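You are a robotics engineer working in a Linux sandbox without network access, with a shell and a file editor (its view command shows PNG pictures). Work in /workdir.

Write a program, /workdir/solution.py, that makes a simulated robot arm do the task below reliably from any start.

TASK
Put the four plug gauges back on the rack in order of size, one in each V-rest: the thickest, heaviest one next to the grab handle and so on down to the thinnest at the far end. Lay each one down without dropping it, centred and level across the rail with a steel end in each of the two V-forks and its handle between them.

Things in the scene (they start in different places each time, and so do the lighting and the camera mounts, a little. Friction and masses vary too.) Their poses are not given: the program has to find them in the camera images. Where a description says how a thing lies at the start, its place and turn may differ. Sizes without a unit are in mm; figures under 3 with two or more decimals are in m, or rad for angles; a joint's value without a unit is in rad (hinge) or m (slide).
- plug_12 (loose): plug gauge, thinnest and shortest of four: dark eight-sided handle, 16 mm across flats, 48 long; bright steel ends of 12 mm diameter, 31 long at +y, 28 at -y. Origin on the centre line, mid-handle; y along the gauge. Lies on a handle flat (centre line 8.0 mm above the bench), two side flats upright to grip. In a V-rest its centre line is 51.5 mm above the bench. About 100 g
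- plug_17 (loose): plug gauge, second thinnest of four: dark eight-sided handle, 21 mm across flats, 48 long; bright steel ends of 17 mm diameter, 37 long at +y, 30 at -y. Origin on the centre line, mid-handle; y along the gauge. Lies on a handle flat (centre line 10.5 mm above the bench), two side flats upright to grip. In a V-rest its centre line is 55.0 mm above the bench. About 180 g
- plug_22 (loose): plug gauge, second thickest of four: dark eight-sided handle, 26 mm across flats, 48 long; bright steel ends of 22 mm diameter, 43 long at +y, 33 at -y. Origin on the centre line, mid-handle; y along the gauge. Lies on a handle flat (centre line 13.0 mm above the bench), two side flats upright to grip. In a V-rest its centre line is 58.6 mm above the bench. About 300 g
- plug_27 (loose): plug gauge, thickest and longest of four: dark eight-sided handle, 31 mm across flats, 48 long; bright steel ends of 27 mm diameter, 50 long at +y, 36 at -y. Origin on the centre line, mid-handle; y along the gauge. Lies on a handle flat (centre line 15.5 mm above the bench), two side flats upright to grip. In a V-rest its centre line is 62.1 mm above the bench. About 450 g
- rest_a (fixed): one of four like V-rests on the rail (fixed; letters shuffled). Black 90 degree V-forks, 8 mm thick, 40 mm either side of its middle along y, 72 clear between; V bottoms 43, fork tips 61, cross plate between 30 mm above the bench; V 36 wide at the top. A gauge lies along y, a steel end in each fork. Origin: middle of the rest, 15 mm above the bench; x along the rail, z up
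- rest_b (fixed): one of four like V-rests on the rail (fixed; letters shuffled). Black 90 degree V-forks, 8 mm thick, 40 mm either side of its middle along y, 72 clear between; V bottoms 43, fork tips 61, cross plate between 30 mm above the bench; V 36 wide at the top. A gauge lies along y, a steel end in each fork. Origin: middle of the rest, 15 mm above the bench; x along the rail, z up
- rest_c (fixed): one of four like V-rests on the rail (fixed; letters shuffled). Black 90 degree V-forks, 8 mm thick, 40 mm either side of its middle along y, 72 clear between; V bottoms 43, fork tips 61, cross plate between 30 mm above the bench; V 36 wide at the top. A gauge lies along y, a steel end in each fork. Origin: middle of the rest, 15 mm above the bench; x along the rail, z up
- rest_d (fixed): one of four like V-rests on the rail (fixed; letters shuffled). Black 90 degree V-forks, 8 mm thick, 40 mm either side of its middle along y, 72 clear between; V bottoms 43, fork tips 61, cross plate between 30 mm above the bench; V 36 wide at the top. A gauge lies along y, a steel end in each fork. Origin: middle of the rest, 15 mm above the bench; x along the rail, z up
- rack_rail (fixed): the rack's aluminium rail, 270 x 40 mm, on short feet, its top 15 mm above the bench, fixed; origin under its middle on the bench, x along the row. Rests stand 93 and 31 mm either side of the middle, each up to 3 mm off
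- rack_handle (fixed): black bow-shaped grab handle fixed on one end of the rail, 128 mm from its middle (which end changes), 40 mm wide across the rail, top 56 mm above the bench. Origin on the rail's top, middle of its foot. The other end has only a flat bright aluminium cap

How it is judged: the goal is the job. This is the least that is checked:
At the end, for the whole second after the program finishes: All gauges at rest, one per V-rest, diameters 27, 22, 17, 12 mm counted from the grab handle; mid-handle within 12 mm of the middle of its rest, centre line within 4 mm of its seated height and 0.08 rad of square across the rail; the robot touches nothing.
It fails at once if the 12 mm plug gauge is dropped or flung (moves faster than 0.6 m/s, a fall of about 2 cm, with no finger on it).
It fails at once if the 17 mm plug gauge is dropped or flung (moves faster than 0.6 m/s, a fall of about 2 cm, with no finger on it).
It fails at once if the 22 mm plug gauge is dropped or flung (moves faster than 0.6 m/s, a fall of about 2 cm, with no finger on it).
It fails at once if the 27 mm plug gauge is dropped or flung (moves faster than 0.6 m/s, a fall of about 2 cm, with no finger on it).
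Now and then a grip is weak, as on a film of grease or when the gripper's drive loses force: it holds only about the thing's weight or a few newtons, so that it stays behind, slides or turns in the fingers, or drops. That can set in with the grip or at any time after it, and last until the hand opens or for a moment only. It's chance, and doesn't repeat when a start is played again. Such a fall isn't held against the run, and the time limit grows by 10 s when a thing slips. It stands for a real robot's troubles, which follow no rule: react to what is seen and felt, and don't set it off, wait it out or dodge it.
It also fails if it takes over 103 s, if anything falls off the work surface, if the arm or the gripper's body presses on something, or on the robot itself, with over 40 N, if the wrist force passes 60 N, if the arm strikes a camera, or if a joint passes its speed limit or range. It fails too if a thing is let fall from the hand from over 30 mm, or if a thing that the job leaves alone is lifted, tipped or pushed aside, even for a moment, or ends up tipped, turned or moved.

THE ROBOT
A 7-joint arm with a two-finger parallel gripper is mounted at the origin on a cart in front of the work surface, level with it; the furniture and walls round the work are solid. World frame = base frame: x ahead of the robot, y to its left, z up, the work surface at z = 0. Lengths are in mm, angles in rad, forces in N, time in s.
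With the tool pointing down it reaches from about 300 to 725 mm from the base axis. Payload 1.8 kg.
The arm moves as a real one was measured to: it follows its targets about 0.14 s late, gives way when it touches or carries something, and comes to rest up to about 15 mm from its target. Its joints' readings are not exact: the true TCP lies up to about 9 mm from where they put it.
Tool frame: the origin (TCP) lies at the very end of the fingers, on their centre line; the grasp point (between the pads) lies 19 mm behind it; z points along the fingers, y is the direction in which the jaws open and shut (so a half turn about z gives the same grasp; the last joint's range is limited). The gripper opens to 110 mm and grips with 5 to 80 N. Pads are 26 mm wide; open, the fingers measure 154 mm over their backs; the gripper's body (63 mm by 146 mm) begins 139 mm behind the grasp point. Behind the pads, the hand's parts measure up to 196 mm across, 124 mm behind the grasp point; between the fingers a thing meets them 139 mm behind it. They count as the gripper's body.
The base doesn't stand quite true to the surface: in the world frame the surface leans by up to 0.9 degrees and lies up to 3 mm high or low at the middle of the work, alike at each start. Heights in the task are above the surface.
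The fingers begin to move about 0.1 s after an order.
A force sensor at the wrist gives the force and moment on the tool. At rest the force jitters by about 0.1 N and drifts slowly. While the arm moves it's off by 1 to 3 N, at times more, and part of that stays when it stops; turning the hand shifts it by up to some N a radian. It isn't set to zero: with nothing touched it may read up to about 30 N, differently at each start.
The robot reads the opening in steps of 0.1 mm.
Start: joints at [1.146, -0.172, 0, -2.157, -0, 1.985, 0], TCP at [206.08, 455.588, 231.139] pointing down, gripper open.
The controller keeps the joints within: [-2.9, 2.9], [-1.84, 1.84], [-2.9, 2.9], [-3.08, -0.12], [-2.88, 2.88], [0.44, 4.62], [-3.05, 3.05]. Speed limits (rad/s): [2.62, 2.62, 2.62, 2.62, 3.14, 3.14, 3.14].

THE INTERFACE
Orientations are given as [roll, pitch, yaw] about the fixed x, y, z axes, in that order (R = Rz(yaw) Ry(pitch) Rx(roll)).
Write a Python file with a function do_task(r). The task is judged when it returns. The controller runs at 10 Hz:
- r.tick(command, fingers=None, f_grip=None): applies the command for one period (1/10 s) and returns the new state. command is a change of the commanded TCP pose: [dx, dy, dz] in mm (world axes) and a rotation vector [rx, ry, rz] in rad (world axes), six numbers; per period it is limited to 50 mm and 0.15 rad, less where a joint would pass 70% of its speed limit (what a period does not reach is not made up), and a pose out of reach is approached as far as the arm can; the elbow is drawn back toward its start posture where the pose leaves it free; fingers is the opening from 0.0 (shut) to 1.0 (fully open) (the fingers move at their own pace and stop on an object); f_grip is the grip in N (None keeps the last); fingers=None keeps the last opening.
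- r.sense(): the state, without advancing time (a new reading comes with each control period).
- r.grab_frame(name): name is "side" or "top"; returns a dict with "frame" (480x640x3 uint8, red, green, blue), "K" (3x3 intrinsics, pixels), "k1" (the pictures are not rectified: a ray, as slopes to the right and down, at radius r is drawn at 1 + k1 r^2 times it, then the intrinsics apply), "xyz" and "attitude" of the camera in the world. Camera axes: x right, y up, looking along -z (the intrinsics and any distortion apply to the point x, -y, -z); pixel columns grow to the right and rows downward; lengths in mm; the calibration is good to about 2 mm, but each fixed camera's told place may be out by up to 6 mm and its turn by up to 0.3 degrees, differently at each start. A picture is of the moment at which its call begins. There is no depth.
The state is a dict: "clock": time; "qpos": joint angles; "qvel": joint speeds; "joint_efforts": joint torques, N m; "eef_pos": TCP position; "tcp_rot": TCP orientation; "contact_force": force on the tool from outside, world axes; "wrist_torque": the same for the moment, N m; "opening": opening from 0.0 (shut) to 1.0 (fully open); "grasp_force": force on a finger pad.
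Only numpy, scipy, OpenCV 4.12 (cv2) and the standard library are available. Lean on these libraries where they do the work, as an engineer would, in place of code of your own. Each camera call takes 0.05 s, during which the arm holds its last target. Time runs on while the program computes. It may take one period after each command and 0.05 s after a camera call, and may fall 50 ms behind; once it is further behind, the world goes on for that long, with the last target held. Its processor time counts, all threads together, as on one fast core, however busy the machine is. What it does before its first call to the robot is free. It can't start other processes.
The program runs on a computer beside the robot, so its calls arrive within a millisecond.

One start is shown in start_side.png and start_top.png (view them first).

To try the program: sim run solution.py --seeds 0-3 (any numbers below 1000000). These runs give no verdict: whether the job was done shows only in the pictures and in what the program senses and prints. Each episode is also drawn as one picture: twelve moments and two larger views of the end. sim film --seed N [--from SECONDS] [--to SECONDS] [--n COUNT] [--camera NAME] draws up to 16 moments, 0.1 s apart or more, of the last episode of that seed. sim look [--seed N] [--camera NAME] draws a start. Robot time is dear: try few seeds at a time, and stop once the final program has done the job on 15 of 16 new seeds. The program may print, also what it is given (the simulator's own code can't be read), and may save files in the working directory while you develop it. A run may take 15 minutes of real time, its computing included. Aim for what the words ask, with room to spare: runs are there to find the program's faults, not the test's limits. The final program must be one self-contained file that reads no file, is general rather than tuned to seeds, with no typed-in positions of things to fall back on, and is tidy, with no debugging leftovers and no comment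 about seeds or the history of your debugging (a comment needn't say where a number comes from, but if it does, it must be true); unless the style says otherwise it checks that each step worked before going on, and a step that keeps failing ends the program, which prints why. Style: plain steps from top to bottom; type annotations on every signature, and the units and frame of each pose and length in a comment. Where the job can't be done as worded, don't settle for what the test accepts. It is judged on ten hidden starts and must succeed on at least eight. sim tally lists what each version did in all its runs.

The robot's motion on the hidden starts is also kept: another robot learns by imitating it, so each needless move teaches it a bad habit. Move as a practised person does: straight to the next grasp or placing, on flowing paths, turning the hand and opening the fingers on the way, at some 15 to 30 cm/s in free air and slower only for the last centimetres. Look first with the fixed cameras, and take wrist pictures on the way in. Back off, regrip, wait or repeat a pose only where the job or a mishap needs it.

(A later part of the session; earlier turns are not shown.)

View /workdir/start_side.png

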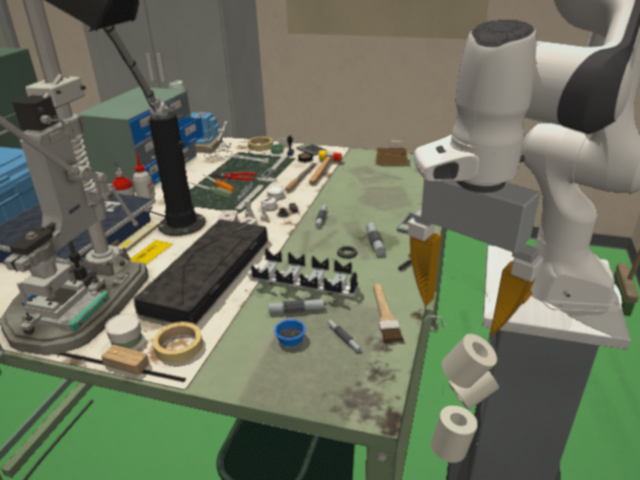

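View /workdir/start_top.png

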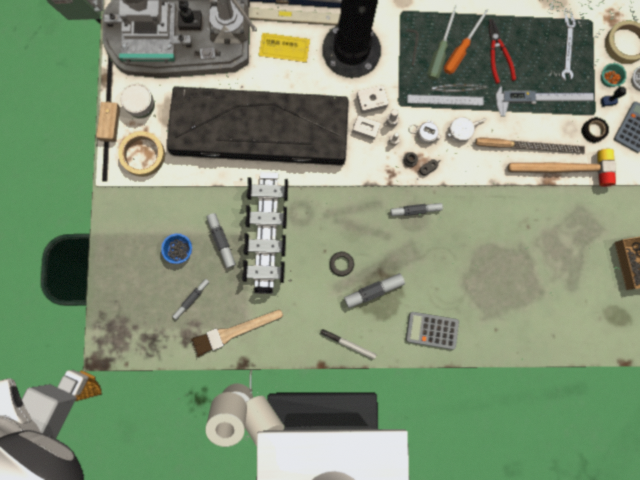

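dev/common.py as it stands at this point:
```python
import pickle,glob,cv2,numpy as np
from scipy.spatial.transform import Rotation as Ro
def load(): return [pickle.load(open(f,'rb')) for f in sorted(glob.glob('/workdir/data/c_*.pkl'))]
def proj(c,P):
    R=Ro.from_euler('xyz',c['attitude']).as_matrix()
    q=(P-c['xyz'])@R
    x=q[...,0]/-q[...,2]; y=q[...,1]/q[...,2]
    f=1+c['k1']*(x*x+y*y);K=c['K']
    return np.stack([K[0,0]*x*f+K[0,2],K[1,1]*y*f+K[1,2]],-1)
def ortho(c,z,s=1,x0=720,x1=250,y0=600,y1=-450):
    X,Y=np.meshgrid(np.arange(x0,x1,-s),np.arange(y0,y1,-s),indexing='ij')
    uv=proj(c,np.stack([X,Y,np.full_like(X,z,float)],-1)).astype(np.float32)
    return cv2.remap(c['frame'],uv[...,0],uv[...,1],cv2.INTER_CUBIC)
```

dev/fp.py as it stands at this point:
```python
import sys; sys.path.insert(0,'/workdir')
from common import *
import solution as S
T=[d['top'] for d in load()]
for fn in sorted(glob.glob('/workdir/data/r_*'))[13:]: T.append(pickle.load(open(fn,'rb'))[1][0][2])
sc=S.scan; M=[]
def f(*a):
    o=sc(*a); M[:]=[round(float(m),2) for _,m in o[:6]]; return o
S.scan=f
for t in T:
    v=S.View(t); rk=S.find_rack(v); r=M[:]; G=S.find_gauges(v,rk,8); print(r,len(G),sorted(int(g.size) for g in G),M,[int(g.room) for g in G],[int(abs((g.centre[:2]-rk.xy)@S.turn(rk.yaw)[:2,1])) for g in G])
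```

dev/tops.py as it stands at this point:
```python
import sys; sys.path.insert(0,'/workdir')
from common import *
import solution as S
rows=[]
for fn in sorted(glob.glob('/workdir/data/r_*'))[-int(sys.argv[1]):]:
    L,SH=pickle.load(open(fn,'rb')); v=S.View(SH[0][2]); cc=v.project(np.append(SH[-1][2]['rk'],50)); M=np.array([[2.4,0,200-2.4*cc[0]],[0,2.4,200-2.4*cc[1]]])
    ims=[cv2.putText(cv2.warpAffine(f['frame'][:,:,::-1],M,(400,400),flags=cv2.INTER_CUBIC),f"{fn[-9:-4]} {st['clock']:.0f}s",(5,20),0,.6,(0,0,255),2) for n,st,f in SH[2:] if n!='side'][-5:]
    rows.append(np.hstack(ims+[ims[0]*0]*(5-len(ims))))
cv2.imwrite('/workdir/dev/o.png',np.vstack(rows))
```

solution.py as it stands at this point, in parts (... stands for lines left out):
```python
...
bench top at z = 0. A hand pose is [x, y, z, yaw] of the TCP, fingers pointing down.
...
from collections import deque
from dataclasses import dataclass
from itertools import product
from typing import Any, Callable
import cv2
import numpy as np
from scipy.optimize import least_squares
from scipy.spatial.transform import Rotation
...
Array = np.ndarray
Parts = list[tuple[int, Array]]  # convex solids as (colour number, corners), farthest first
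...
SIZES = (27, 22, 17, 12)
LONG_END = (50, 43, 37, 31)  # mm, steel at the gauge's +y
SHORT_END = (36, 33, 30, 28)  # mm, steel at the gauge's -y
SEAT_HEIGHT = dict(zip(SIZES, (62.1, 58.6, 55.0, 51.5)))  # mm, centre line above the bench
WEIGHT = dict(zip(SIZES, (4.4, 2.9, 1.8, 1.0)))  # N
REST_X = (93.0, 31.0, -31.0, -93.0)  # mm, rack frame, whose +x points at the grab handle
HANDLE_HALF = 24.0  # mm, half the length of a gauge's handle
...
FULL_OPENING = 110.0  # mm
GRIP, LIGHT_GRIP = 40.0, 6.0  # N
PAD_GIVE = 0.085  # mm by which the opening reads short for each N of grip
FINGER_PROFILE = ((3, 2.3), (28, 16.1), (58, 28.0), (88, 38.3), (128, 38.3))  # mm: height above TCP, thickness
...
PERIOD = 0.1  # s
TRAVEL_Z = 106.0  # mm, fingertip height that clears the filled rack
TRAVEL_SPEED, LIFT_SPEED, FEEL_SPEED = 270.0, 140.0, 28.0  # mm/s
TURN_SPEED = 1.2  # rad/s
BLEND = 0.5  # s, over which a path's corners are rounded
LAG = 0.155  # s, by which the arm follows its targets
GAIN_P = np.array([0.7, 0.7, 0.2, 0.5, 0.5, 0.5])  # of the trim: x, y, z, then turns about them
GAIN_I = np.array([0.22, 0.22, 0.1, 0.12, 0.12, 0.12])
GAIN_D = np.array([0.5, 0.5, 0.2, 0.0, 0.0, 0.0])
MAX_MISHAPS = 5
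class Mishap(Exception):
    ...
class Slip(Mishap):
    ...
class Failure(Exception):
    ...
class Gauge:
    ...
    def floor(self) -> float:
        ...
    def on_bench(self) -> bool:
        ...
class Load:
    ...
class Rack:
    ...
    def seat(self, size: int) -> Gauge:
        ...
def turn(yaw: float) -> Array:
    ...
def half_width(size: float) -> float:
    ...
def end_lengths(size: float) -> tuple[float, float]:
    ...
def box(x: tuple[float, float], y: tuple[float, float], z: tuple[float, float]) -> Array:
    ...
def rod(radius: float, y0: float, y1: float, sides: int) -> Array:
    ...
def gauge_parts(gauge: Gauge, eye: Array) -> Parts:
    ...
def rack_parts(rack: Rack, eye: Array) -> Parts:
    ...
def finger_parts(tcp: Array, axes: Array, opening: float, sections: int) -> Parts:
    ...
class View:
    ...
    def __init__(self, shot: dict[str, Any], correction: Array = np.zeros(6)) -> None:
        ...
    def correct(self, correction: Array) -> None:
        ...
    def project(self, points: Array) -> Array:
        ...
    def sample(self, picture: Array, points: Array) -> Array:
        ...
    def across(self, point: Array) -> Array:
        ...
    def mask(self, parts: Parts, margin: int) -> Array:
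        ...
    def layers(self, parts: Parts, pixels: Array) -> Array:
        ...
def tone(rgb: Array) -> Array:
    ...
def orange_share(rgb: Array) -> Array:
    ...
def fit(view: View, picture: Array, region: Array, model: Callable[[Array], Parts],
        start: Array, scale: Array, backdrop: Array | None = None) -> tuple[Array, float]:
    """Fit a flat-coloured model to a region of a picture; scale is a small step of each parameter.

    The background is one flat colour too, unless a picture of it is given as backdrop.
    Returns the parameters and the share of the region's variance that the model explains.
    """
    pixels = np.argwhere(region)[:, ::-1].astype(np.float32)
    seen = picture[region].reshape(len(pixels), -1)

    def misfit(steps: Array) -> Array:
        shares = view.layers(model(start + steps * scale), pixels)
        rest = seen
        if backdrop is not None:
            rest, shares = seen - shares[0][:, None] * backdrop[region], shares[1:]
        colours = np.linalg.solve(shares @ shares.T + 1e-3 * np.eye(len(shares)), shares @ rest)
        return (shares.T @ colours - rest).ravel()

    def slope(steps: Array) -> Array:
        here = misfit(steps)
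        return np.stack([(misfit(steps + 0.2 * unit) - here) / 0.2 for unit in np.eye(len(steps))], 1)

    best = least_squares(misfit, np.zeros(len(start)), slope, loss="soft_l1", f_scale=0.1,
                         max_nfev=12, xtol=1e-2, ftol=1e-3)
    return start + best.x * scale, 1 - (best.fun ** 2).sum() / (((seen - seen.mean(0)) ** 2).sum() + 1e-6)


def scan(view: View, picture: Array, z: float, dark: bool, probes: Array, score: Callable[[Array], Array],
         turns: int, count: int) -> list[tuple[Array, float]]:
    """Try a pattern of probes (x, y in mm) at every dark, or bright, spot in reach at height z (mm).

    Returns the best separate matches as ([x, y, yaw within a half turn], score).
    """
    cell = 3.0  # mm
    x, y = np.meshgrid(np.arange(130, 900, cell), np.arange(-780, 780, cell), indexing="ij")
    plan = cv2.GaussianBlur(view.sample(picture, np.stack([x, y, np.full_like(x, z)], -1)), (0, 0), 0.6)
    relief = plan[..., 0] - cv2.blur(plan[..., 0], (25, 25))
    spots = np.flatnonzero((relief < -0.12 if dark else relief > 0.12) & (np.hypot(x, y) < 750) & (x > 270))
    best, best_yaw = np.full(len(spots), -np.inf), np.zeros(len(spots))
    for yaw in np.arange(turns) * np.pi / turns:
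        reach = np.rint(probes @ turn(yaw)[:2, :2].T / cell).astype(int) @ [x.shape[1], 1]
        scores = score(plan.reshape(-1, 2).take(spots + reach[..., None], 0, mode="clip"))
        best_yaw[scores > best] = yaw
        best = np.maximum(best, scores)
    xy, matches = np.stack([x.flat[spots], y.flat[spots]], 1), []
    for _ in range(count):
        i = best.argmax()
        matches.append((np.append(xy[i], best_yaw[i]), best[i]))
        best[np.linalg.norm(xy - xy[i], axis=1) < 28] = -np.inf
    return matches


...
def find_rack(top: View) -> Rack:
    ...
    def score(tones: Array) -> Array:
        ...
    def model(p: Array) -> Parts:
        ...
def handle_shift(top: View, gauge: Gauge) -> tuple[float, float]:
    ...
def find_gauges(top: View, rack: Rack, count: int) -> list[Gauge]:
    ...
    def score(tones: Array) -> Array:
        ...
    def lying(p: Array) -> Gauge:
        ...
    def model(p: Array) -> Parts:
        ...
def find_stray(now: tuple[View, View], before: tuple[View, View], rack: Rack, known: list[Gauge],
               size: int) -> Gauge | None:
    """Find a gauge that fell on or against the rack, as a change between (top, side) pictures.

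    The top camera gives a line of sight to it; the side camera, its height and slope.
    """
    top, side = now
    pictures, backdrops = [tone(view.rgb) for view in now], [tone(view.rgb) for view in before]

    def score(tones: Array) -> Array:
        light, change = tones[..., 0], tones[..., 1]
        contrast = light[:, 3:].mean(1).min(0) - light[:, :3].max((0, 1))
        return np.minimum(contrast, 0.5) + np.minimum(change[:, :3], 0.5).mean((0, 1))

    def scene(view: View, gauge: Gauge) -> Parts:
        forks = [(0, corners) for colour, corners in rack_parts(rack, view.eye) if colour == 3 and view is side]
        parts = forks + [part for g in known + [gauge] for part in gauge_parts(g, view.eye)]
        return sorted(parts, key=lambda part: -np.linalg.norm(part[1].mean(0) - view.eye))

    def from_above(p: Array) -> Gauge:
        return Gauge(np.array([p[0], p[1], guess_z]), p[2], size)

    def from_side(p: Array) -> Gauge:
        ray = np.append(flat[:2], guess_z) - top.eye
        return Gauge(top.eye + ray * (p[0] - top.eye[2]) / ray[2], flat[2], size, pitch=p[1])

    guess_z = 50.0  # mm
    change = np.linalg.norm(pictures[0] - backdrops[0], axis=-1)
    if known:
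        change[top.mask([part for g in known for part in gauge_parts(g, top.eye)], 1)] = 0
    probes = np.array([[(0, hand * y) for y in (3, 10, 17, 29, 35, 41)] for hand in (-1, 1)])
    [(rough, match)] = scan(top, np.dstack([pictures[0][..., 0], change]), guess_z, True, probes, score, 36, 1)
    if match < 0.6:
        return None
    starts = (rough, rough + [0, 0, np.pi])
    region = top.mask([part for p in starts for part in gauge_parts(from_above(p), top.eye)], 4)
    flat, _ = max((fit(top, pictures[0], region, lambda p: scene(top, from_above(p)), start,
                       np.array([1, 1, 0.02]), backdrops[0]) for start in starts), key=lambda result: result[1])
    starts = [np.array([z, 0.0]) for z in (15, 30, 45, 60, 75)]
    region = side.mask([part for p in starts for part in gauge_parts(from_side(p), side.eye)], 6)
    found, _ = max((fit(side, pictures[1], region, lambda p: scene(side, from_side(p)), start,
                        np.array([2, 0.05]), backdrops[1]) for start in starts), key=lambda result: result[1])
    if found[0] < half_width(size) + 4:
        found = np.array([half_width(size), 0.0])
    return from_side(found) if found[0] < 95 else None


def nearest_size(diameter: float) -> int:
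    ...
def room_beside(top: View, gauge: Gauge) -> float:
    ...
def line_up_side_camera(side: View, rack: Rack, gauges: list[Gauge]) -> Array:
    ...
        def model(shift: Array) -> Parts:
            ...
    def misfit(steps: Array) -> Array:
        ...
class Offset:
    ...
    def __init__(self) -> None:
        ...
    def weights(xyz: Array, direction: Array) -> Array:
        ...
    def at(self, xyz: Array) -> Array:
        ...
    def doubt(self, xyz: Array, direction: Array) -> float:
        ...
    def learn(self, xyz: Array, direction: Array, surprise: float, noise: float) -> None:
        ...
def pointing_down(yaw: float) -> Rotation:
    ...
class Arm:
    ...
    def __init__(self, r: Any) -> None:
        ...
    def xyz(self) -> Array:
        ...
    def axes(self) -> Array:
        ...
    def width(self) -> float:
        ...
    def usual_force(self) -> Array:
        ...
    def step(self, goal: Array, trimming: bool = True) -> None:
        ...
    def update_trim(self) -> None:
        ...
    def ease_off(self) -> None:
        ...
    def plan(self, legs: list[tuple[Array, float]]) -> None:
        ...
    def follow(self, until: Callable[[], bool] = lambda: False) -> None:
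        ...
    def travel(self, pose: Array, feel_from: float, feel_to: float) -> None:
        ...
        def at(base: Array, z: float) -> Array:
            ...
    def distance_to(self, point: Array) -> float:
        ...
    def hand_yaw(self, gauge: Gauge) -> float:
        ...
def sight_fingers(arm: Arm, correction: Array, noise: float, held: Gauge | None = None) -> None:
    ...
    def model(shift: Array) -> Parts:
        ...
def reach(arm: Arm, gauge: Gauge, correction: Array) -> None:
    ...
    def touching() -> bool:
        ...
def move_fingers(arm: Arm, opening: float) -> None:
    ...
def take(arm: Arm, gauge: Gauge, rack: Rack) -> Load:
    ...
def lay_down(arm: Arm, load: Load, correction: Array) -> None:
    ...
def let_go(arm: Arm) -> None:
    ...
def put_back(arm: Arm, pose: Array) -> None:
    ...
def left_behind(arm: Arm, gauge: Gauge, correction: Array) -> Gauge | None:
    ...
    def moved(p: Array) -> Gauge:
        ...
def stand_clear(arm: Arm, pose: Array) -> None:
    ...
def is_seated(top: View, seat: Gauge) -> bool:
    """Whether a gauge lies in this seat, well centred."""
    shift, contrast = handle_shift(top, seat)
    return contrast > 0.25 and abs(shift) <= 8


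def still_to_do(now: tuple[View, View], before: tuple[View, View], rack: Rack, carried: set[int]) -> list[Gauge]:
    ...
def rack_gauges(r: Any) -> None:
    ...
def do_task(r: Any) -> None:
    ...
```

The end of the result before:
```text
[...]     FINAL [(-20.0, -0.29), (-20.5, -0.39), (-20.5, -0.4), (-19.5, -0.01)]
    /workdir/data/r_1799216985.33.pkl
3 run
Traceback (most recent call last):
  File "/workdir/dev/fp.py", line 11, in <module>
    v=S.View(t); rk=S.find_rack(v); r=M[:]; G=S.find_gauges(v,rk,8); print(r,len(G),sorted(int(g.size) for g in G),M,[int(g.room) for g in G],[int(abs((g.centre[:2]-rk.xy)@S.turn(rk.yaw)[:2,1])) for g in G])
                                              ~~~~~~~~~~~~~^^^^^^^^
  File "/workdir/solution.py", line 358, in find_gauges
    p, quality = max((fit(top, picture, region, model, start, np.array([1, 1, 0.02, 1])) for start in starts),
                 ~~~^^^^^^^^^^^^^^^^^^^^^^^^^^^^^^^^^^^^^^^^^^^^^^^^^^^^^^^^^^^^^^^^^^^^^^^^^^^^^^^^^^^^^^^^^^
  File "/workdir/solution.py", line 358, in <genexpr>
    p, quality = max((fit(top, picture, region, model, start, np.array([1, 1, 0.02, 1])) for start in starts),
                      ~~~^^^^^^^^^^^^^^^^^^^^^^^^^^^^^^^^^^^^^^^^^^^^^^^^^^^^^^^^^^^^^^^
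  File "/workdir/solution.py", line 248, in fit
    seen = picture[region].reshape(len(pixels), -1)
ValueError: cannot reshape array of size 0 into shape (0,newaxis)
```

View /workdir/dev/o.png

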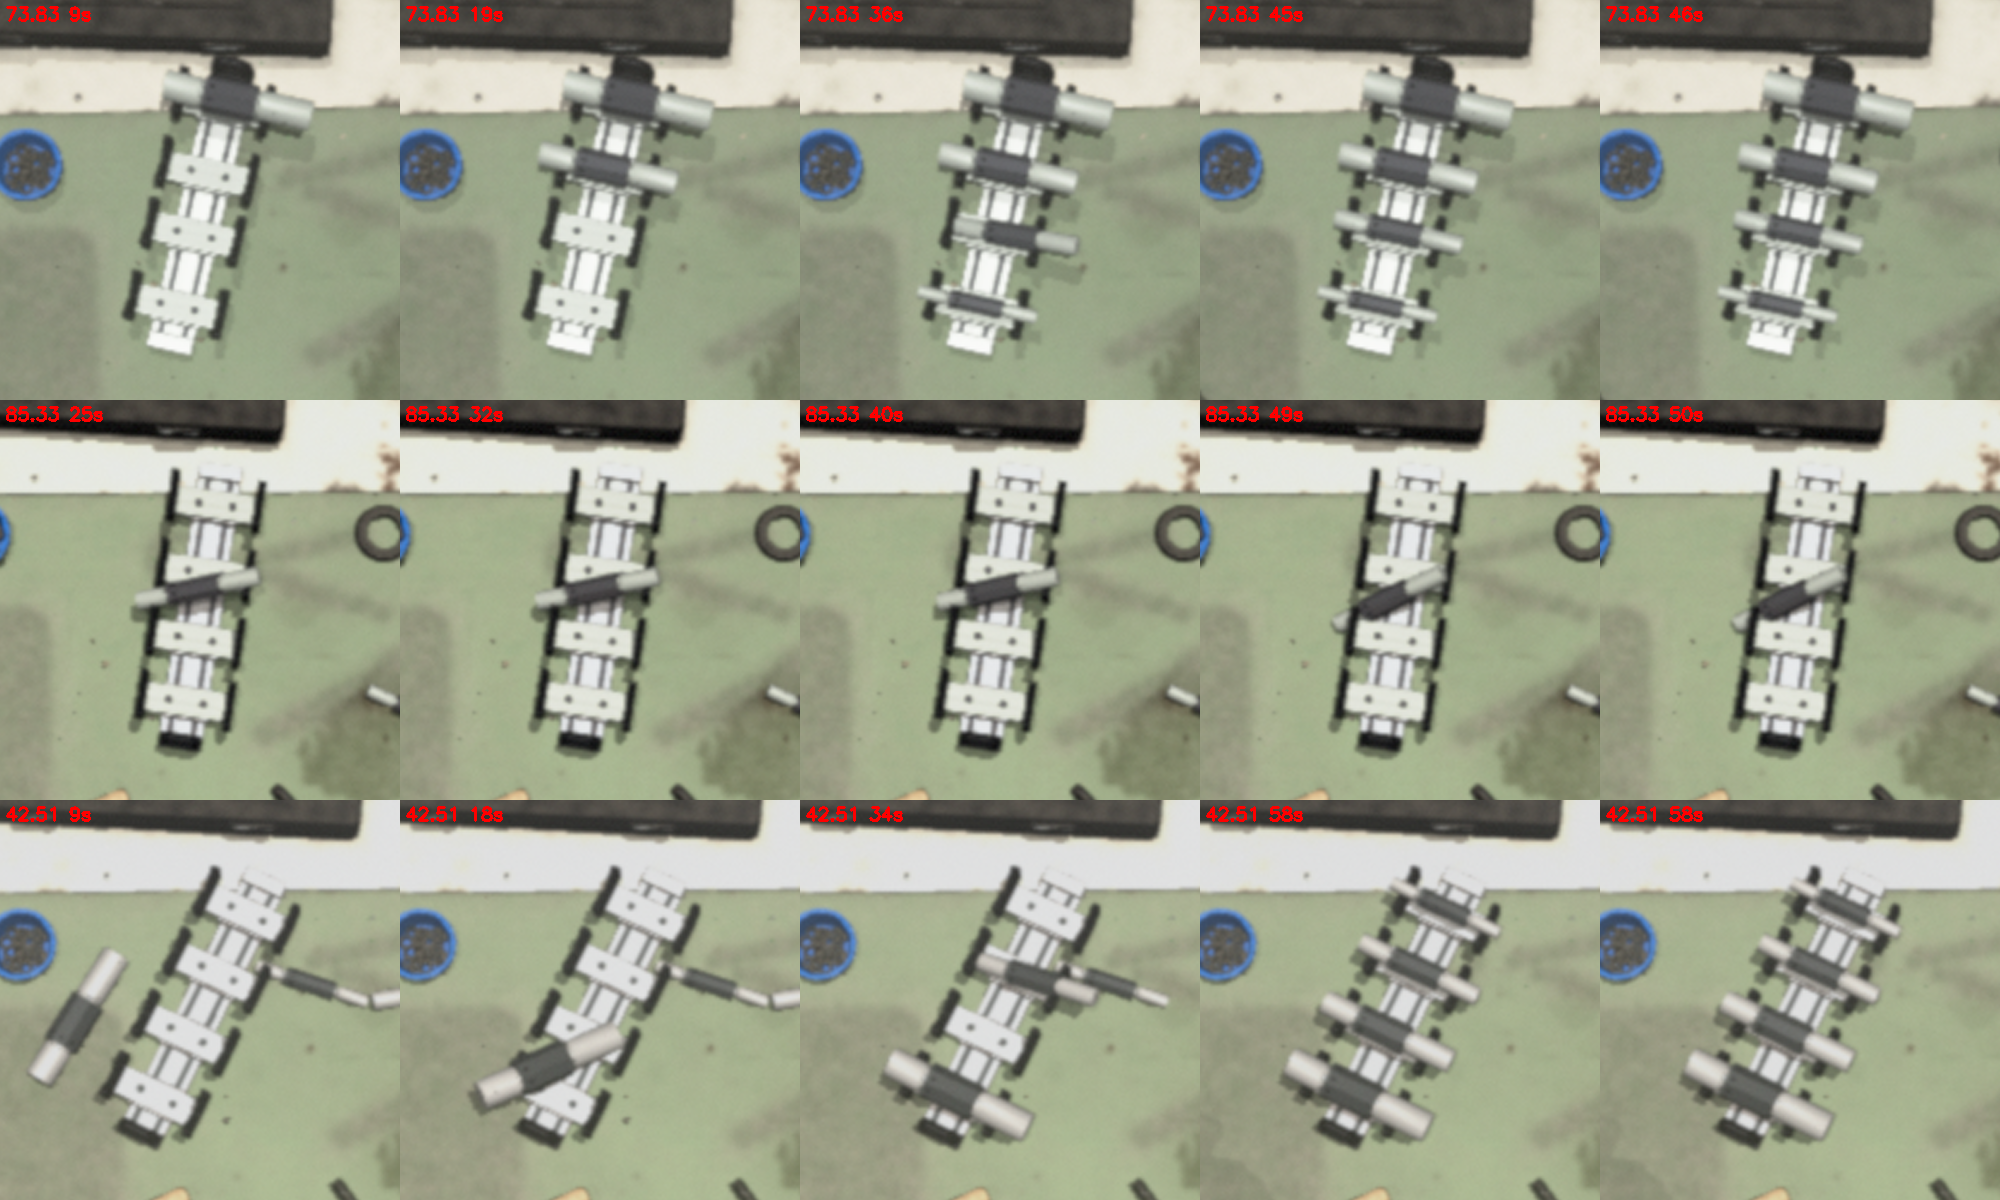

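```bash
cd /workdir; python3 - <<'E'
s=open('solution.py').read()
def rep(a,b):
    global s
    assert s.count(a)==1,a
    s=s.replace(a,b)
rep("""    plan = cv2.GaussianBlur(view.sample(picture, np.stack([x, y, np.full_like(x, z)], -1)), (0, 0), 0.6)
""","""    grid = np.stack([x, y, np.full_like(x, z)], -1)
    plan = cv2.GaussianBlur(view.sample(picture, grid), (0, 0), 0.6)
    pixels = view.project(grid)
    usable = ((pixels > 10) & (pixels < np.subtract(picture.shape[1::-1], 10))).all(-1) \\
        & (np.hypot(x, y) < 750) & (x > 270)
""")
rep(" & (np.hypot(x, y) < 750) & (x > 270))"," & usable)")
rep("""    seen = picture[region].reshape""","""    if len(pixels) < 30:
        return start, 0.0
    seen = picture[region].reshape""")
rep("np.minimum(change[:, :3], 0.5).mean((0, 1))","np.minimum(change, 0.5).mean((0, 1)) + np.minimum(change[:, :3], 0.5).mean((0, 1))")
rep("""    if match < 0.6:
        return None
    starts = (rough, rough + [0, 0, np.pi])
""","""    if match < 0.85:
        return None
    starts = [rough + [0, 0, flip + swing] for flip in (0, np.pi) for swing in (-0.35, 0, 0.35)]
""")
rep("abs(shift) <= 8","abs(shift) <= 7")
open('solution.py','w').write(s)
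E
OMP_NUM_THREADS=1 python3 dev/fp.py | tail -3
cat > dev/stray.py <<'E'
import sys,time; sys.path.insert(0,'/workdir')
from common import *
import solution as S
np.set_printoptions(suppress=True,precision=1)
ims=[]
sc=S.scan; M=[]
def f(*a):
    o=sc(*a); M[:]=[round(float(m),2) for _,m in o[:6]]; return o
S.scan=f
for fn in sorted(glob.glob('/workdir/data/r_*'))[-3:]:
    L,SH=pickle.load(open(fn,'rb')); top,side=S.View(SH[0][2]),S.View(SH[1][2]); rack=S.find_rack(top); G=S.find_gauges(top,rack,4); c=S.line_up_side_camera(side,rack,G)
    for k in range(2,len(SH)-1):
        if SH[k][0]=='top' and SH[k+1][0]=='side':
            now=S.View(SH[k][2]),S.View(SH[k+1][2],c); t=time.time()
            carried={S.nearest_size(l[4]['opening']*110-.6) for l in L if l[0].startswith('lay_down') and l[4]['grasp_force']>35 and l[4]['clock']<SH[k][1]['clock']}
            T=S.still_to_do(now,(top,side),rack,carried); print(carried,len(T),M,round(time.time()-t,1)); o=[]
            for v,z in zip(now,(2.2,3.)):
                cc=v.project(np.append(rack.xy,50)); A=np.array([[z,0,190-z*cc[0]],[0,z,160-z*cc[1]]]); im=cv2.warpAffine(v.rgb.astype(np.uint8)[:,:,::-1],A,(380,320),flags=cv2.INTER_CUBIC)
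                for g in T:
                    for _,q in S.gauge_parts(g,v.eye): cv2.polylines(im,[cv2.convexHull(np.rint(v.project(q)@A[:,:2].T+A[:,2]).astype(np.int32))],True,(0,0,255))
                o.append(im)
            ims.append(np.vstack(o))
ims+=[ims[0]*0]*(-len(ims)%5)
cv2.imwrite('/workdir/dev/o.png',np.vstack([np.hstack(ims[i:i+5]) for i in range(0,len(ims),5)]))
E
OMP_NUM_THREADS=1 python3 dev/stray.py
```

View /workdir/dev/o.png

```text
[1.86] 4 [12, 17, 22, 27] [1.03, 1.02, 0.88, 0.86, 0.63, 0.58] [38, 58, 58, 58] [277, 340, 274, 165]
[2.52] 4 [12, 17, 22, 27] [0.96, 0.91, 0.86, 0.83, 0.55, 0.41] [58, 58, 58, 58] [271, 216, 329, 214]
[1.97] 4 [12, 17, 22, 27] [1.19, 1.16, 1.1, 1.1, 0.49, 0.37] [58, 58, 58, 38] [364, 181, 130, 99]
{27} 3 [1.03, 1.01, 0.91, 0.65, 0.58, 0.56] 0.3
{27, 22} 2 [1.03, 1.01, 0.66, 0.64, 0.57, 0.55] 0.2
stray Gauge(centre=array([563.8,  77.7,  51.5]), yaw=np.float64(2.967393364951604), size=17, room=0.0, pitch=np.float64(0.30501774408255344))
{17, 27, 12, 22} 1 [1.43] 1.5
stray Gauge(centre=array([581.1,  43.7,  60.6]), yaw=np.float64(3.365010029797609), size=17, room=0.0, pitch=np.float64(-0.0024464140403257814))
{17} 4 [1.42] 1.7
stray Gauge(centre=array([579.2,  45.7,  55.1]), yaw=np.float64(3.350599837837791), size=17, room=0.0, pitch=np.float64(0.19216817055417346))
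{17} 4 [1.46] 1.9
stray Gauge(centre=array([578.1,  46. ,  54.9]), yaw=np.float64(3.3592758935607057), size=17, room=0.0, pitch=np.float64(0.2187552652825863))
{17} 4 [1.46] 1.9
stray Gauge(centre=array([578.4,  46.3,  54. ]), yaw=np.float64(3.3624421138460847), size=17, room=0.0, pitch=np.float64(0.23125295197531287))
{17} 4 [1.45] 1.5
stray Gauge(centre=array([578.3,  46.5,  51.7]), yaw=np.float64(3.373271616360409), size=17, room=0.0, pitch=np.float64(0.26897784752696546))
{17} 4 [1.45] 1.7
stray Gauge(centre=array([571.2,  54. ,  30.9]), yaw=np.float64(3.564890063020453), size=17, room=0.0, pitch=np.float64(0.5101576096033441))
{17} 4 [1.42] 1.9
stray Gauge(centre=array([595.1,  15.2,   8. ]), yaw=np.float64(2.812154579824823), size=12, room=0.0, pitch=np.float64(0.0))
{12} 4 [1.31] 1.7
stray Gauge(centre=array([511.7, 161.4,  61.5]), yaw=np.float64(3.56304796781139), size=27, room=0.0, pitch=np.float64(-0.27021153390461006))
stray Gauge(centre=array([595.1,  15.2,   8. ]), yaw=np.float64(2.812589612696364), size=12, room=0.0, pitch=np.float64(0.0))
{27, 12} 4 [1.31] 3.3
stray Gauge(centre=array([591.5,  84.5,  50.9]), yaw=np.float64(2.8570547214633026), size=17, room=0.0, pitch=np.float64(0.26611712904140294))
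stray Gauge(centre=array([594.7,  15. ,   8. ]), yaw=np.float64(2.823536638096243), size=12, room=0.0, pitch=np.float64(0.0))
{17, 27, 12} 3 [1.3] 3.5
```

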